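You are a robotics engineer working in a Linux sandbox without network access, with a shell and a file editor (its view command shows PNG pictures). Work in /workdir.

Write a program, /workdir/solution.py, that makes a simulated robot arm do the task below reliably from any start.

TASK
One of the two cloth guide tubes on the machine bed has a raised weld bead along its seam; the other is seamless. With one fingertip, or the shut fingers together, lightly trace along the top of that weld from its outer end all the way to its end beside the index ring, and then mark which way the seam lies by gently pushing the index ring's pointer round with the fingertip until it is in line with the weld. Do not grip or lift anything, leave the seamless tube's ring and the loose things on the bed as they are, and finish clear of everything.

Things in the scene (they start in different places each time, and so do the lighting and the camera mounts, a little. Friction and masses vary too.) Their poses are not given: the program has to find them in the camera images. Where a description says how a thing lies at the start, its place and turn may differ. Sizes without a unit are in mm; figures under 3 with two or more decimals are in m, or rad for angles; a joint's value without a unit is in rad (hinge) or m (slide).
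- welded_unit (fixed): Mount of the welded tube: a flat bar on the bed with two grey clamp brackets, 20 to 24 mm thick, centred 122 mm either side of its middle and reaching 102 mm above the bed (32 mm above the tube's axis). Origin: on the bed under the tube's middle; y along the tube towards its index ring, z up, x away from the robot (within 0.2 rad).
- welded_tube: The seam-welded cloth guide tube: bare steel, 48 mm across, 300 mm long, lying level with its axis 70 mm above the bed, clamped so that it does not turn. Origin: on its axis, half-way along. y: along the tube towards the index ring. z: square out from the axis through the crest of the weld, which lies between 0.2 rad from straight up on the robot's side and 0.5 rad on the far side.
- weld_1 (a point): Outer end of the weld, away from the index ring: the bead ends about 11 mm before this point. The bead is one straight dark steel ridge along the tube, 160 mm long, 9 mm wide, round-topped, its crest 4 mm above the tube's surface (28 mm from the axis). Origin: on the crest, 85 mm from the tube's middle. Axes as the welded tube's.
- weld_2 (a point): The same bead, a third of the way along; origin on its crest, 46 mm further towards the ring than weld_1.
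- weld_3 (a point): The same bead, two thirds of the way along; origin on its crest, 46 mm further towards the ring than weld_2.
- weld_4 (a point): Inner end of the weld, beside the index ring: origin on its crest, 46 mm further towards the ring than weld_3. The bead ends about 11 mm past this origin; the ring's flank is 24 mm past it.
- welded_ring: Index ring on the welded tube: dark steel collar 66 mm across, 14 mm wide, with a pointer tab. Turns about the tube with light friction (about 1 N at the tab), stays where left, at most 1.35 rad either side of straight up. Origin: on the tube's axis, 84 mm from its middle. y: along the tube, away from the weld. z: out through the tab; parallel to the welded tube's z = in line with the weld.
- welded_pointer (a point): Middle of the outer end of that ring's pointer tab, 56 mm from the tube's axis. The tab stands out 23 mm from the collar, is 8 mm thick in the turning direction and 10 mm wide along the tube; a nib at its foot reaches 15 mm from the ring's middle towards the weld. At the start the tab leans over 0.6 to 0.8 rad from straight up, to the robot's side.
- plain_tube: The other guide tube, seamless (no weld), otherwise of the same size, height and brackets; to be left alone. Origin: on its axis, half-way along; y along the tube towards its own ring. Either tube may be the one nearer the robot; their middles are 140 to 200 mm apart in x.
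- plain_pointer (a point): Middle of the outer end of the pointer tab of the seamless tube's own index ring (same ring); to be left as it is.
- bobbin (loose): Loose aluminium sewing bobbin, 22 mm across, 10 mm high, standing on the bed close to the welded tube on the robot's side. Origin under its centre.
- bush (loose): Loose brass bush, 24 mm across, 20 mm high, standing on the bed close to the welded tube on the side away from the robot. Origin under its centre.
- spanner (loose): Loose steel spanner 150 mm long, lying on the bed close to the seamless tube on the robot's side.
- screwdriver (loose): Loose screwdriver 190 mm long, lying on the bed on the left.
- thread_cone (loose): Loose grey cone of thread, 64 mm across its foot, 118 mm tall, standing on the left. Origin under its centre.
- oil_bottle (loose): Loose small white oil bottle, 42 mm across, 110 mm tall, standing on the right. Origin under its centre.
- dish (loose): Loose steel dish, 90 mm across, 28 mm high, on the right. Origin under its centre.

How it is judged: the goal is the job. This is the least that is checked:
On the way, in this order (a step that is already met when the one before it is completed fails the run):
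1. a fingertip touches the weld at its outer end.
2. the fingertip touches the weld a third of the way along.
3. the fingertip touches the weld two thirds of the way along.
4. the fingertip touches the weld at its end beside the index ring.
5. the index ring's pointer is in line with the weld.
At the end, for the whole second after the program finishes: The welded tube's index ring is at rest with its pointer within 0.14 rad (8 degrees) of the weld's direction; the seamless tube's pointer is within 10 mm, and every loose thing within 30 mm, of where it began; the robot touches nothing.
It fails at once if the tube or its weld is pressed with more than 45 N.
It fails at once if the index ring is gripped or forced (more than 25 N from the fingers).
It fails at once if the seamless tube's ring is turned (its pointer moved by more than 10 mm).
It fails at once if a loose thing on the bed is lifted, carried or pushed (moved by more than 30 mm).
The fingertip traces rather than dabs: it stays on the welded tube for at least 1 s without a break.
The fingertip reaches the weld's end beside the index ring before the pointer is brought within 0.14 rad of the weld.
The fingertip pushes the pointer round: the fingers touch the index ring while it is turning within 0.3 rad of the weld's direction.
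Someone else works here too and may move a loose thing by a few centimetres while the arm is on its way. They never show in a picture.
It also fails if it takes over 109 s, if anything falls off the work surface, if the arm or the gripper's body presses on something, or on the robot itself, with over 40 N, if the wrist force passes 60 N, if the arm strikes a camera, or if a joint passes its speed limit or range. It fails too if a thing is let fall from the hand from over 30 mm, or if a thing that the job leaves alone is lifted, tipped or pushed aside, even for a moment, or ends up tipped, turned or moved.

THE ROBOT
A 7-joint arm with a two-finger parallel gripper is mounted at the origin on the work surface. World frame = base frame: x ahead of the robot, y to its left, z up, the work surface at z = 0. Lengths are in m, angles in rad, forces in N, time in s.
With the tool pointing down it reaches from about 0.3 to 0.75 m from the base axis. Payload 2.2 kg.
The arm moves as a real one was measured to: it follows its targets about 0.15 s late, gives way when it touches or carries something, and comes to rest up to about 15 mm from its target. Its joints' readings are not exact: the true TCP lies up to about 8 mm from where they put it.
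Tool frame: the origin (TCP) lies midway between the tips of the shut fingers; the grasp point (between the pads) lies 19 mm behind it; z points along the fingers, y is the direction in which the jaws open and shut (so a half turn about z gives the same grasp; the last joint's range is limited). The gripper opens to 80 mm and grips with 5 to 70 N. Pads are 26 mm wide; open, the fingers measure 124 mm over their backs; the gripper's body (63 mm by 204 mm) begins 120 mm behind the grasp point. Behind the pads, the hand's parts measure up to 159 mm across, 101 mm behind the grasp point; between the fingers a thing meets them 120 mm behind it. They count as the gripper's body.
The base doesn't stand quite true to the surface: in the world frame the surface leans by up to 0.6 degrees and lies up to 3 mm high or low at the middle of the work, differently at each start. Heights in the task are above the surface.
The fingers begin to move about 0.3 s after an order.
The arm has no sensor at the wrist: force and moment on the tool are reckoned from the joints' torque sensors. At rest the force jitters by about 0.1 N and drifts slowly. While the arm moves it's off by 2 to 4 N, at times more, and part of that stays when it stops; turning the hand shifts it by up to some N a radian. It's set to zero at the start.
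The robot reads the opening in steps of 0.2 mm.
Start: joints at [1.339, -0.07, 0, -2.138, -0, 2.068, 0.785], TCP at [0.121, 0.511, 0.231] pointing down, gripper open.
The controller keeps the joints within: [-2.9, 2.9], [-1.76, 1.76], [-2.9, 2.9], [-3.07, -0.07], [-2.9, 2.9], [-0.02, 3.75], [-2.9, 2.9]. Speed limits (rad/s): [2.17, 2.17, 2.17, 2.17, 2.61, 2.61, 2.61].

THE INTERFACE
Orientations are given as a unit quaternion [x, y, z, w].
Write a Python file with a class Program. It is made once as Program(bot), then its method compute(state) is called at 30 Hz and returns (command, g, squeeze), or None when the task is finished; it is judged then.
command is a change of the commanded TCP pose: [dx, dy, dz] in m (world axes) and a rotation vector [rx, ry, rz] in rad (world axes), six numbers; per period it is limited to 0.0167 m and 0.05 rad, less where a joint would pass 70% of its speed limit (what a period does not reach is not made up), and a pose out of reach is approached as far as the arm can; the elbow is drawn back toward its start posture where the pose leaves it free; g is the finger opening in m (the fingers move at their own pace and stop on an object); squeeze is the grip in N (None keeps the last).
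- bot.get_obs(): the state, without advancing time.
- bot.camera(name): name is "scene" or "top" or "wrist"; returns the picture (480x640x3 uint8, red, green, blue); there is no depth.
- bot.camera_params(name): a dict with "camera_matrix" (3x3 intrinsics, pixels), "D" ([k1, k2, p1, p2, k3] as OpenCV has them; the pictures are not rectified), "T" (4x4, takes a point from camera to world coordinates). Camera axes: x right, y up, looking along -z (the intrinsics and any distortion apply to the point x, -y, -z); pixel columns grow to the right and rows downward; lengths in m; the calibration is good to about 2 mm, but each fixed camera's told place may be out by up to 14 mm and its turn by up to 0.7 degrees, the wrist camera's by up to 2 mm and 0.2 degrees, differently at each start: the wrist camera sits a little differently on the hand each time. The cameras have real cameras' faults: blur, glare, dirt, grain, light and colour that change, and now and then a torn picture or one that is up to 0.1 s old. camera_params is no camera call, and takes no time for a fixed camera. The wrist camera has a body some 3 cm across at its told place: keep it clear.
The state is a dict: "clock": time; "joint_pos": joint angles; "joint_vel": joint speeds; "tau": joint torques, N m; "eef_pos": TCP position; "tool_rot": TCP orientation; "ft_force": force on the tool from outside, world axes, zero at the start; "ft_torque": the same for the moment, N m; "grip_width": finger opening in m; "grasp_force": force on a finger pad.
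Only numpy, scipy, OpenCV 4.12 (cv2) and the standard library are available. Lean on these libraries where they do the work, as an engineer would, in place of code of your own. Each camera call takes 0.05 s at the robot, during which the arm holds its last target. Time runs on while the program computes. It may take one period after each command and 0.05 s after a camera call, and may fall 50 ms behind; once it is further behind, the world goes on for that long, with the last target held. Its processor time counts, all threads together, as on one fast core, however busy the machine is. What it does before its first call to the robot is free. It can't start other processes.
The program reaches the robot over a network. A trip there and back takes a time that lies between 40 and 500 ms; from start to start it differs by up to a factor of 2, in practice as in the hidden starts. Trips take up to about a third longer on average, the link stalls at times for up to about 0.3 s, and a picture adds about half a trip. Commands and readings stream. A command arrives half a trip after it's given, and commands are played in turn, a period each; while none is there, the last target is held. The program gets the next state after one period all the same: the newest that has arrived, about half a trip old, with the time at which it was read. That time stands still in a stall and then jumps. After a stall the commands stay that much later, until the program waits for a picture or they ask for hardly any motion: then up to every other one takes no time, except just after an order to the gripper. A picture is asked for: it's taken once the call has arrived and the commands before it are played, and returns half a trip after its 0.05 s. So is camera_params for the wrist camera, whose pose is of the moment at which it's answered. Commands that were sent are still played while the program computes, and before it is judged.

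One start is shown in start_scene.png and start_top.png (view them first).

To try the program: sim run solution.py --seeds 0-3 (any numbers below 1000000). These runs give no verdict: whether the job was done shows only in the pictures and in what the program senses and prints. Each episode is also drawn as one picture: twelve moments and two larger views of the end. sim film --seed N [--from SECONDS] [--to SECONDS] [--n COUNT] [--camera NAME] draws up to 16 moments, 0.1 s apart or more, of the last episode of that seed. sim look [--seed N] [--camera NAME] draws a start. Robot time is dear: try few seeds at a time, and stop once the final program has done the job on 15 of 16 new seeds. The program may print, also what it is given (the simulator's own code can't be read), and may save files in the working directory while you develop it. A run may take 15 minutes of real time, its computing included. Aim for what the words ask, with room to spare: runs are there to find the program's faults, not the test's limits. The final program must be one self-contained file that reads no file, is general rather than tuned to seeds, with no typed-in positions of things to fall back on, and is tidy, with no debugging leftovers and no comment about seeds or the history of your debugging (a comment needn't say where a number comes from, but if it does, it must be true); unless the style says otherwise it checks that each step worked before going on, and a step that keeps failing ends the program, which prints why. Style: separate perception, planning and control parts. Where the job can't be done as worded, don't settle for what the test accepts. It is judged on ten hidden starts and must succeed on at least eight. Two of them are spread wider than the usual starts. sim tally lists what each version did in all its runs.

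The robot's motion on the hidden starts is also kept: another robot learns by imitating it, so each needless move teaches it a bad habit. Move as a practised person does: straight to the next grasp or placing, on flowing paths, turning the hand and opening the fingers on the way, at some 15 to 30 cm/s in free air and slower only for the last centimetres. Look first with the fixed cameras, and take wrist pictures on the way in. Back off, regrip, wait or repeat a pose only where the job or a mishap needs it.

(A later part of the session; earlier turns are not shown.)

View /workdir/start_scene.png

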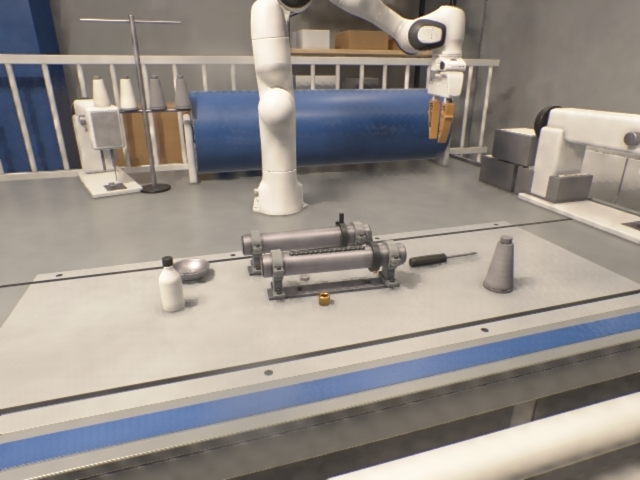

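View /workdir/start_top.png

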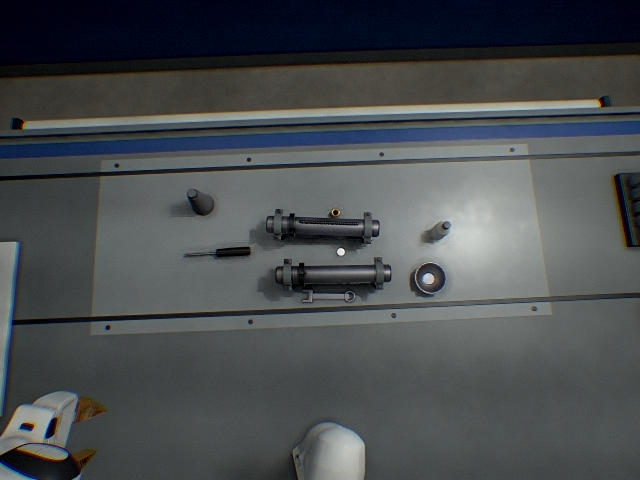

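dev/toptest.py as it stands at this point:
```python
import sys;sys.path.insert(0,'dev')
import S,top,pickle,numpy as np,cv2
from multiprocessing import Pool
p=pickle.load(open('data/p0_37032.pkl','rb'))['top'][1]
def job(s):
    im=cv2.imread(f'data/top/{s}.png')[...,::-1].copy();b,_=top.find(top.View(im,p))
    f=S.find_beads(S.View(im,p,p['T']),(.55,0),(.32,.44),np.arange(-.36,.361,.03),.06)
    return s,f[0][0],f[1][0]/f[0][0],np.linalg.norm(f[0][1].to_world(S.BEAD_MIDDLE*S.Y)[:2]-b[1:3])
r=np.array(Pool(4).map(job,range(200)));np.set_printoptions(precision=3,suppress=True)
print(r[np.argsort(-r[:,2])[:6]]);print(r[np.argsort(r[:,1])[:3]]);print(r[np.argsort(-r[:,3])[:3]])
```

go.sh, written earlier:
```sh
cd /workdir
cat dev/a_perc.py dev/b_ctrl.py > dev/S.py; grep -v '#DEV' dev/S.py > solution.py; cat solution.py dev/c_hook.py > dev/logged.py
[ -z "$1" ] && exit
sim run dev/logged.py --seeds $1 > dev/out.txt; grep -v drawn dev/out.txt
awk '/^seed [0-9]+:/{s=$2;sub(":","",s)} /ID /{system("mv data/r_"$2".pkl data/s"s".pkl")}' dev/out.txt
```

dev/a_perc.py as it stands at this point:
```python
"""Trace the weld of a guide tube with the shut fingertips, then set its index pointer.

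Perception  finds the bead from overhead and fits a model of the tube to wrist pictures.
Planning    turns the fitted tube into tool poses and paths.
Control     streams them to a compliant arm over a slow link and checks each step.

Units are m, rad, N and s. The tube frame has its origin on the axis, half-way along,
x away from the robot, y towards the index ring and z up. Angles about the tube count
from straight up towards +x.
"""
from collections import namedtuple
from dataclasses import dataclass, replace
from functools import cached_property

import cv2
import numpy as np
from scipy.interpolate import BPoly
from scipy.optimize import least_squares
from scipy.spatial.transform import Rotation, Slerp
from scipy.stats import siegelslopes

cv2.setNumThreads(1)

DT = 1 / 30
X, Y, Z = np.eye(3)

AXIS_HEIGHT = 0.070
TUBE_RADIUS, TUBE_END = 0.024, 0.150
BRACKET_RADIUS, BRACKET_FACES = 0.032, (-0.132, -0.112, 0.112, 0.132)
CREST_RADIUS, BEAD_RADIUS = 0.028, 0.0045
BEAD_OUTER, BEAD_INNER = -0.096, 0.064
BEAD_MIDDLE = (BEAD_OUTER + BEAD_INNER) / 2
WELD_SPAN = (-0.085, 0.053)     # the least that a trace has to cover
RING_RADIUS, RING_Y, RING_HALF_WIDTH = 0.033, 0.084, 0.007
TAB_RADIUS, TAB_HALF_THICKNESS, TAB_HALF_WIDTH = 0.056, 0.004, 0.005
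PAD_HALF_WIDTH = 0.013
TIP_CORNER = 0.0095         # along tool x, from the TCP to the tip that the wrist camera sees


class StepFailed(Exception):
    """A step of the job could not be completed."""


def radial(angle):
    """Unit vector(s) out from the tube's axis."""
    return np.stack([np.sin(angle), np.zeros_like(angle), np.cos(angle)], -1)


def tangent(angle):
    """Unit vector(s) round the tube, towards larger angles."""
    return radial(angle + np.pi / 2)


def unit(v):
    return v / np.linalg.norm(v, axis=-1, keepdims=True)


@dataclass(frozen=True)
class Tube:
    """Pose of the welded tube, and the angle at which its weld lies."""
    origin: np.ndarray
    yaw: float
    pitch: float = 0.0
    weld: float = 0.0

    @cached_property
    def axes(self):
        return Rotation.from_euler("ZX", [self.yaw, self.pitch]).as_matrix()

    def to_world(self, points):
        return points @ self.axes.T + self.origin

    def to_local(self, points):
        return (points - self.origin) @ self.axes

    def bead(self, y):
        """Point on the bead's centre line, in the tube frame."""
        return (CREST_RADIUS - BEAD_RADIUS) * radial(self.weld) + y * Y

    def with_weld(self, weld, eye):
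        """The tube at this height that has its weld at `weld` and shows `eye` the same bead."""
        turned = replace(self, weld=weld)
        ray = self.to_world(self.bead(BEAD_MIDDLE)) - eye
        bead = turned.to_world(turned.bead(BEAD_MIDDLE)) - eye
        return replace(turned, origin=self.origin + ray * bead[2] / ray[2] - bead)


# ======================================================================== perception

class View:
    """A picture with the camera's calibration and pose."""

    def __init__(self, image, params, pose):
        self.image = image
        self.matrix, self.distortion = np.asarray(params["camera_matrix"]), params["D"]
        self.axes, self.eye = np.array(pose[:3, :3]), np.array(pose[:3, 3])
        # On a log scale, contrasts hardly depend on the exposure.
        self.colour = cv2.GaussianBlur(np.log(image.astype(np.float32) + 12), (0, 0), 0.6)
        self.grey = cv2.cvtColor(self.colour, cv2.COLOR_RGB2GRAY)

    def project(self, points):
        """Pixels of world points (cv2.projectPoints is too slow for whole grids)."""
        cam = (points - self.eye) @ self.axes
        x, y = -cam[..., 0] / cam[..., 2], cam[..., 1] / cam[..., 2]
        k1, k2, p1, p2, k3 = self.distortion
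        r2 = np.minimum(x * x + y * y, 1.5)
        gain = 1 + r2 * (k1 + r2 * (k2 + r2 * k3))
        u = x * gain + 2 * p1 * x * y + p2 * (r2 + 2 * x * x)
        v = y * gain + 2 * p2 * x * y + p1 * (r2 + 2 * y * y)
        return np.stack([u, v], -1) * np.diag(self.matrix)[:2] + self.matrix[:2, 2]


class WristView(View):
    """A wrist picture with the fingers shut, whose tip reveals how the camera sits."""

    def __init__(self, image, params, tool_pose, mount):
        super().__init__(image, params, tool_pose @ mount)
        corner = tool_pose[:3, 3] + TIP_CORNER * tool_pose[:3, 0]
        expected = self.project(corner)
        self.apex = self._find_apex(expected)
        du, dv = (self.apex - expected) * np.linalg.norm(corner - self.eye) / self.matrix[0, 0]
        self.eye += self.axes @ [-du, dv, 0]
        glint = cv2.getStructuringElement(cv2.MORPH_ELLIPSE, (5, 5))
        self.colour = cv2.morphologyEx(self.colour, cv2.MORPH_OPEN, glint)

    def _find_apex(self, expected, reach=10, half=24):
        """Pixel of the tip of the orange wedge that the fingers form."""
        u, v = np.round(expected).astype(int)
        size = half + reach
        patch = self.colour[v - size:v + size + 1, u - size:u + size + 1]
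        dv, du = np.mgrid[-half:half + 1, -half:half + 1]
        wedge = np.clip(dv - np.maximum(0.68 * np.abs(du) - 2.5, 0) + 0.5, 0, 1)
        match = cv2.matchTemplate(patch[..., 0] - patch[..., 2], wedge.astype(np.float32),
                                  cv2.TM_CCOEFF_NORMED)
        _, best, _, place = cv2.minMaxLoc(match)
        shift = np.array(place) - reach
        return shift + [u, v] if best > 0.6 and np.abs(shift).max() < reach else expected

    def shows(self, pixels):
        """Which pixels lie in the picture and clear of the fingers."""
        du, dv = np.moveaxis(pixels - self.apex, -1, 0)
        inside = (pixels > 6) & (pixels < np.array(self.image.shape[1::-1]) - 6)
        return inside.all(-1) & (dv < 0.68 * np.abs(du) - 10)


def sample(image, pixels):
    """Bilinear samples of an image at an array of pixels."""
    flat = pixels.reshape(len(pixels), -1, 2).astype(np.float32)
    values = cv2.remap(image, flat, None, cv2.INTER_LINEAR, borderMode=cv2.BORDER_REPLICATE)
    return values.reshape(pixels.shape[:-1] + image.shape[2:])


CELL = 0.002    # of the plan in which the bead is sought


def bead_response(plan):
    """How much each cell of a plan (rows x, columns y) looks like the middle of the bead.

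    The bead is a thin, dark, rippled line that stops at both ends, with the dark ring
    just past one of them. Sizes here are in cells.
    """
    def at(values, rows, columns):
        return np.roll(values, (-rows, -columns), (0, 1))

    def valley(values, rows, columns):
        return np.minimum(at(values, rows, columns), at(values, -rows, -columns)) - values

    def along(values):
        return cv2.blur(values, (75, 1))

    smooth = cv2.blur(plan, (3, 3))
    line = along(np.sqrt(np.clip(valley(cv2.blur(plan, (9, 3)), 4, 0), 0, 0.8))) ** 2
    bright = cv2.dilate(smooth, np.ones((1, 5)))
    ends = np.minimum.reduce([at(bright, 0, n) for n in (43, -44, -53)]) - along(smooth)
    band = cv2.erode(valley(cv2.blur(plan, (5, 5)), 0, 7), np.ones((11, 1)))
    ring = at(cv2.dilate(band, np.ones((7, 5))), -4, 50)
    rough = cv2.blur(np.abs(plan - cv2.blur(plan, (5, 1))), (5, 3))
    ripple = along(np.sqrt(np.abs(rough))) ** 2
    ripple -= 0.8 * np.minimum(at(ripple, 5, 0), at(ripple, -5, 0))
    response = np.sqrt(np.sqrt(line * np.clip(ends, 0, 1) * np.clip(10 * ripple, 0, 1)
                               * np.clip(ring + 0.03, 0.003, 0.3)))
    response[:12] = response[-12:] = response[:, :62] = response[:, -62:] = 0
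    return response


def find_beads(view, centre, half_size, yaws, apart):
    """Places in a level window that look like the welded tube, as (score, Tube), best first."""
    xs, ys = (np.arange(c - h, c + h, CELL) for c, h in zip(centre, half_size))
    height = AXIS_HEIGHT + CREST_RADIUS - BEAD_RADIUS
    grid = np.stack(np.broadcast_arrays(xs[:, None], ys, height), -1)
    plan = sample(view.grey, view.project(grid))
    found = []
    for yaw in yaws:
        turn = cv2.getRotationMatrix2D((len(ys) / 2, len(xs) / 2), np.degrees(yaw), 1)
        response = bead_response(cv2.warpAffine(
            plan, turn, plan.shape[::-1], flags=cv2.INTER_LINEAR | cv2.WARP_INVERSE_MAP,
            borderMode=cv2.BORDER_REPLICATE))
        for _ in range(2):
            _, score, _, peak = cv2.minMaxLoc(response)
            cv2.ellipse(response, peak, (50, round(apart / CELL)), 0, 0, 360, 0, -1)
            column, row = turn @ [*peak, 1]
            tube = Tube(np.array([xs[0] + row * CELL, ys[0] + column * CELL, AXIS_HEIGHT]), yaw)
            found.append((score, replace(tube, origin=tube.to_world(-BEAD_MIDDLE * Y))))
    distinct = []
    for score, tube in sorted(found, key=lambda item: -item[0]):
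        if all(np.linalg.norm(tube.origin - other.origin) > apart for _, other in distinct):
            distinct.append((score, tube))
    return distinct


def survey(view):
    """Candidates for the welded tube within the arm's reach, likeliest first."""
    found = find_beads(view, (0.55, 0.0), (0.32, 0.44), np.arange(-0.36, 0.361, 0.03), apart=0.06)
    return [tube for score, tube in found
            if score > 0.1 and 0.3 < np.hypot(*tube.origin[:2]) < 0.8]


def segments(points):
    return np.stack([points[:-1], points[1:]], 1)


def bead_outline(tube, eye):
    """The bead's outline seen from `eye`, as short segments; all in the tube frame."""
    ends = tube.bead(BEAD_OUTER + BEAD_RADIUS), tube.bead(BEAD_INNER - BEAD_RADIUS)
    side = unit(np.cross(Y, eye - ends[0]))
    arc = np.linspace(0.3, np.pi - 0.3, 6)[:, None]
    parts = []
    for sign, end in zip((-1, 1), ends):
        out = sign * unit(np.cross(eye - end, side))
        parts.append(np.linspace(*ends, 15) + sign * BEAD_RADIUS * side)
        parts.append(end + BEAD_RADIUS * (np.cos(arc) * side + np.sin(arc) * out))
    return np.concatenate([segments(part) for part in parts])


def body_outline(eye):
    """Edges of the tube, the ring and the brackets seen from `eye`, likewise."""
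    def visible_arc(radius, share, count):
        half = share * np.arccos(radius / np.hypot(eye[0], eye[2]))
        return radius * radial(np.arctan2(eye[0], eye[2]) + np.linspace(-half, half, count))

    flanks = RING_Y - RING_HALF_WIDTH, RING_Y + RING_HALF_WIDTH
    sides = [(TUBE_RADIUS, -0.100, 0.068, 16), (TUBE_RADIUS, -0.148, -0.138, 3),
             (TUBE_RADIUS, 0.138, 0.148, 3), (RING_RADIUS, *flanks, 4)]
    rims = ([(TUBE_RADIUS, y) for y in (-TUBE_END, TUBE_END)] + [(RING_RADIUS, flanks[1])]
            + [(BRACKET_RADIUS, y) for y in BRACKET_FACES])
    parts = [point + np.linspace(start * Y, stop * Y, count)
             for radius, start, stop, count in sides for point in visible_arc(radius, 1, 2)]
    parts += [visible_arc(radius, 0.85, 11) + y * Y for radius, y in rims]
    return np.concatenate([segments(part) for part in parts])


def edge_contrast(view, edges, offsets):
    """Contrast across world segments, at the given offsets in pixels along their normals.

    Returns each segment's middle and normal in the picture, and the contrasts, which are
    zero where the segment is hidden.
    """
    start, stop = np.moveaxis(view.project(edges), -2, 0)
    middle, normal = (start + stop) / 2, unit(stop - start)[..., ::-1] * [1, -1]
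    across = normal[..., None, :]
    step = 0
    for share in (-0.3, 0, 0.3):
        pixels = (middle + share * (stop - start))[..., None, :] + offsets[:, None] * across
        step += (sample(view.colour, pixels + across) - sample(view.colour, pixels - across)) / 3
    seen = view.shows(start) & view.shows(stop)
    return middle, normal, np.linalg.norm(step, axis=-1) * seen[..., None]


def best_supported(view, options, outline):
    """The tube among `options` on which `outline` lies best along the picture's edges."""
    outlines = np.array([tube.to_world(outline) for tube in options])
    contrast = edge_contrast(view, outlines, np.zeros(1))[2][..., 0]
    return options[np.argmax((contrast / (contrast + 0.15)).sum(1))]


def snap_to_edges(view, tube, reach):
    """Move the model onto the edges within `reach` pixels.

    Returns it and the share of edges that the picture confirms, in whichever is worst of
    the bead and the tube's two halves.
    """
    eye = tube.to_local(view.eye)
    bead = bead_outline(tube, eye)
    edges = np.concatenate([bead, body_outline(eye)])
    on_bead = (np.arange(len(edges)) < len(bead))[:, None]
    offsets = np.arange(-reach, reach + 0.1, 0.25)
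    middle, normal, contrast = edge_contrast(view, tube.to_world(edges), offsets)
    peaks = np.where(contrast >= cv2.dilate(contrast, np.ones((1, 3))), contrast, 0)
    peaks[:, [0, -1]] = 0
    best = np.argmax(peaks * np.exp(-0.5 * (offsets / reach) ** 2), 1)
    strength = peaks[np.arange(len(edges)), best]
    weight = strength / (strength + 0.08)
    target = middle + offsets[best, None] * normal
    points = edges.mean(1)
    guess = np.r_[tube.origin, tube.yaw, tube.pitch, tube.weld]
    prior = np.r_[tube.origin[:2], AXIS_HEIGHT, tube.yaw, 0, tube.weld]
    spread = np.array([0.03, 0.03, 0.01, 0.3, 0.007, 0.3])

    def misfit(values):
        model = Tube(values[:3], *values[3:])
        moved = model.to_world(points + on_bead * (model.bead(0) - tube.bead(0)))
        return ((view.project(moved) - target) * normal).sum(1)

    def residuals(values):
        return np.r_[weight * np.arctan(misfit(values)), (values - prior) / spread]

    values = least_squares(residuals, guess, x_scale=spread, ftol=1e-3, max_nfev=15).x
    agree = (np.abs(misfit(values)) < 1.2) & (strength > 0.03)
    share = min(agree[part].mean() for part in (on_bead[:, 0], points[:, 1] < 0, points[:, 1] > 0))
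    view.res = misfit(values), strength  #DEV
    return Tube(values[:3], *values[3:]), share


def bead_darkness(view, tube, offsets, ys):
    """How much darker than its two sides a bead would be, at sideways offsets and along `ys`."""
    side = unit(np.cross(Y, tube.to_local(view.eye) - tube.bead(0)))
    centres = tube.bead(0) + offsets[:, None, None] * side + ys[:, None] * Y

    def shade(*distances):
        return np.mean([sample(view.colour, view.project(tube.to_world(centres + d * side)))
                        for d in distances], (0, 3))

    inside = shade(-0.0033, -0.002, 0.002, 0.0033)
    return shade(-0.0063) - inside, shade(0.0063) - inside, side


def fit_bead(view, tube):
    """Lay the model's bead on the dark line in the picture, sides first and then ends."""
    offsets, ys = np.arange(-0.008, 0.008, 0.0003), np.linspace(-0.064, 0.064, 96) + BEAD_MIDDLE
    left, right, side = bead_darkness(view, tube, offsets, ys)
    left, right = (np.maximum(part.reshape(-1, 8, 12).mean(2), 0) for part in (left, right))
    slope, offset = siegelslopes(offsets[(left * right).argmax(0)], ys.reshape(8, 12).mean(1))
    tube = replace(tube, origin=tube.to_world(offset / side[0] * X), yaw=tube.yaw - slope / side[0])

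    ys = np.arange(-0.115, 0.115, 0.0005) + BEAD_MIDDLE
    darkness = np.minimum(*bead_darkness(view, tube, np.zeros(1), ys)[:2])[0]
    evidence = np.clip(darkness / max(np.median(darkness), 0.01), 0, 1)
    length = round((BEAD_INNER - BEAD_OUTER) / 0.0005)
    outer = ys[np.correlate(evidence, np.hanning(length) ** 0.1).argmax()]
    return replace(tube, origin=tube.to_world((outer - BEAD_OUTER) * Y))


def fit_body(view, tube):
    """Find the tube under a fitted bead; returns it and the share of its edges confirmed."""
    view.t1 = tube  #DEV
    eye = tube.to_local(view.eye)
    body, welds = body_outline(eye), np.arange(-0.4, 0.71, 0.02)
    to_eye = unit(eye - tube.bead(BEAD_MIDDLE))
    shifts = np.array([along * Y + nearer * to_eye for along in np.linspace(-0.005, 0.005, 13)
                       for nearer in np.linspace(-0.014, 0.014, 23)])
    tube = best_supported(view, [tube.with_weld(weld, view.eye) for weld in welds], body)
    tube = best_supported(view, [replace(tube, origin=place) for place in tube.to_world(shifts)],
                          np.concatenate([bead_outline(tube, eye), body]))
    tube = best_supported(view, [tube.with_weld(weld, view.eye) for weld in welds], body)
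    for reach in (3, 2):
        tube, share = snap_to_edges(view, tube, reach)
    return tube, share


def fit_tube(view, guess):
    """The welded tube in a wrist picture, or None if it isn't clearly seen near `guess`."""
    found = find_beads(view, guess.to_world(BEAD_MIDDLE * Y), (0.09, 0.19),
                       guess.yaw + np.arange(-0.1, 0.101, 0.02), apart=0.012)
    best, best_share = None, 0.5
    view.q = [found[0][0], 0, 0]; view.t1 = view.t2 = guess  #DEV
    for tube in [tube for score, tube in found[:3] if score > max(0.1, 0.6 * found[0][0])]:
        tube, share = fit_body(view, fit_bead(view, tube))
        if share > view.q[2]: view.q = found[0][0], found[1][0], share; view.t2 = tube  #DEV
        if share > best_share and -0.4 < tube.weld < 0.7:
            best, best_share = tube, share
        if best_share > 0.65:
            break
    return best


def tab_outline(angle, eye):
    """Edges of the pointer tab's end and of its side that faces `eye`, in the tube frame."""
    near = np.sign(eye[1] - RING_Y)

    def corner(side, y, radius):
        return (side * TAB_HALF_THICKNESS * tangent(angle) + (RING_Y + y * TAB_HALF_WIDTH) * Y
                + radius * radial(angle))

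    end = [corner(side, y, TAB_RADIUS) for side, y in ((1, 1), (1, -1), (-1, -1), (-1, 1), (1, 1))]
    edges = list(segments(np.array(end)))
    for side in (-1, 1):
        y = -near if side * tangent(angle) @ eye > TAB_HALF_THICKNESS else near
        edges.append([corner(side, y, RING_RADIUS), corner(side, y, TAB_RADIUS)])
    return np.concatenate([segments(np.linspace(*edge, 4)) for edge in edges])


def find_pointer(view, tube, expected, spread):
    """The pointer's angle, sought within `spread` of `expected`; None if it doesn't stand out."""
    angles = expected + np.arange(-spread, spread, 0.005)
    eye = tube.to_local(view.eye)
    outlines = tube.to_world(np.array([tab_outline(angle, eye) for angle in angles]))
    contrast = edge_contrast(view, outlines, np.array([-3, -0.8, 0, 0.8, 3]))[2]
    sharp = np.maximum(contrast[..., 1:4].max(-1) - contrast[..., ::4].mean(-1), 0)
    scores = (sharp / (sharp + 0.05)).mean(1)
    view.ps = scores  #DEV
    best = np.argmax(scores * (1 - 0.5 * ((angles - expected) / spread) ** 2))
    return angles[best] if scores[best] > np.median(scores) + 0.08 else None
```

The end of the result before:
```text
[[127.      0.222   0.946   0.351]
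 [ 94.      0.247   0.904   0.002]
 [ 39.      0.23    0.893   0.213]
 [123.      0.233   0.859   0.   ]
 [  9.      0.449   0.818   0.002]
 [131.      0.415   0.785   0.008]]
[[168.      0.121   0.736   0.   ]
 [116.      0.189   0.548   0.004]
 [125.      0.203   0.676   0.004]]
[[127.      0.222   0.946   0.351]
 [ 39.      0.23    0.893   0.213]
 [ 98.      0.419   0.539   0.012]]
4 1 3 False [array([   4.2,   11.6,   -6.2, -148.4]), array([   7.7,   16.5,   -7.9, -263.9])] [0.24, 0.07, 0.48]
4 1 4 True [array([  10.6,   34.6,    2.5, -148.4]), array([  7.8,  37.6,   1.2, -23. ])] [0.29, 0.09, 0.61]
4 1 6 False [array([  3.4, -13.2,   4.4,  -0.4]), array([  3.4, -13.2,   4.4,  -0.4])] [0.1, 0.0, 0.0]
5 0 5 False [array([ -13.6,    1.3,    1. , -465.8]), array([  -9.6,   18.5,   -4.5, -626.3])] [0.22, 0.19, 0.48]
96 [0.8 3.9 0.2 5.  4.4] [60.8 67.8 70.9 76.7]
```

```bash
cd /workdir; python3 - <<'E'
def rep(a,b):
    global s
    assert s.count(a)==1,a
    s=s.replace(a,b)
s=open('dev/a_perc.py').read()
rep("def bead_response(plan):","def bead_response(plan, glinting):")
rep("just past one of them. Sizes here are in cells.","just past one of them. `glinting` is the same plan with its highlights left in.\n    Sizes here are in cells.")
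rep("np.abs(plan - cv2.blur(plan, (5, 1)))","np.abs(glinting - cv2.blur(glinting, (5, 1)))")
rep("    plan = sample(view.grey, view.project(grid))","    plans = sample(np.dstack([view.colour.mean(2), view.grey]), view.project(grid))")
rep('''bead_response(cv2.warpAffine(
            plan, turn, plan.shape[::-1], flags=cv2.INTER_LINEAR | cv2.WARP_INVERSE_MAP,
            borderMode=cv2.BORDER_REPLICATE))''','''bead_response(*cv2.split(cv2.warpAffine(
            plans, turn, (len(ys), len(xs)), flags=cv2.INTER_LINEAR | cv2.WARP_INVERSE_MAP,
            borderMode=cv2.BORDER_REPLICATE)))''')
rep('''        self.colour = cv2.GaussianBlur(np.log(image.astype(np.float32) + 12), (0, 0), 0.6)
        self.grey = cv2.cvtColor(self.colour, cv2.COLOR_RGB2GRAY)
''','''        self.colour = np.log(image.astype(np.float32) + 12)
        self.grey = self.colour.mean(2)
''')
rep("cv2.morphologyEx(self.colour, cv2.MORPH_OPEN, glint)","cv2.morphologyEx(cv2.GaussianBlur(self.colour, (0, 0), 0.6),\n                                       cv2.MORPH_OPEN, glint)")
rep('''    share = min(agree[part].mean() for part in (on_bead[:, 0], points[:, 1] < 0, points[:, 1] > 0))
''','''    rims = np.sign(points[:, 1]) * (np.abs(unit(edges[:, 1] - edges[:, 0]) @ Y) < 0.9)
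    share = min(agree[part].mean() for part in (on_bead[:, 0], rims < 0, rims == 0, rims > 0))
''')
rep("the bead and the tube's two halves.","the bead, the long edges and the rims at either end.")
rep("np.clip(ring + 0.03, 0.003, 0.3)","np.clip(ring, 0.003, 0.3)")
rep("np.clip(10 * ripple, 0, 1)","np.clip(10 * ripple, 0, 0.5)")
open('dev/a_perc.py','w').write(s)
E
bash dev/go.sh; export OMP_NUM_THREADS=1; python3 dev/toptest.py; python3 dev/stress.py 0 1 2 3 4 5
```

```text
[[127.      0.252   0.96    0.002]
 [  2.      0.533   0.81    0.   ]
 [  9.      0.472   0.786   0.   ]
 [ 53.      0.483   0.749   0.   ]
 [131.      0.464   0.749   0.008]
 [125.      0.242   0.728   0.003]]
[[168.      0.157   0.6     0.   ]
 [116.      0.238   0.547   0.004]
 [125.      0.242   0.728   0.003]]
[[191.      0.368   0.446   0.01 ]
 [ 39.      0.271   0.569   0.01 ]
 [131.      0.464   0.749   0.008]]
3 0 6 False [array([ -4.3,  -6.7,  -6.2, 141.2]), array([-0. , -0.6,  1.2, 11.4])] [0.43, 0.2, 0.43]
4 1 3 False [array([   4.2,   11.6,   -6.2, -148.4]), array([   7.7,   16.5,   -7.9, -263.9])] [0.24, 0.06, 0.36]
4 1 4 False [array([  10.6,   34.6,    2.5, -148.4]), array([  7.8,  37.6,   1.2, -23. ])] [0.29, 0.09, 0.49]
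4 1 6 False [array([  3.4, -13.2,   4.4,  -0.4]), array([  3.4, -13.2,   4.4,  -0.4])] [0.1, 0.0, 0.0]
5 0 5 False [array([  19.2,   30.6,    1. , -465.8]), array([  -7. ,    1.7,   -0. , -777.1])] [0.22, 0.17, 0.43]
5 0 6 True [array([ -12.2,   22.3,   -4.5, -465.8]), array([ 0.5,  0.5,  0.3, 88.6])] [0.32, 0.27, 0.57]
96 [ 0.2  0.2  0.1 10.3  6.8] [51.4 56.6 60.  71.4]
```

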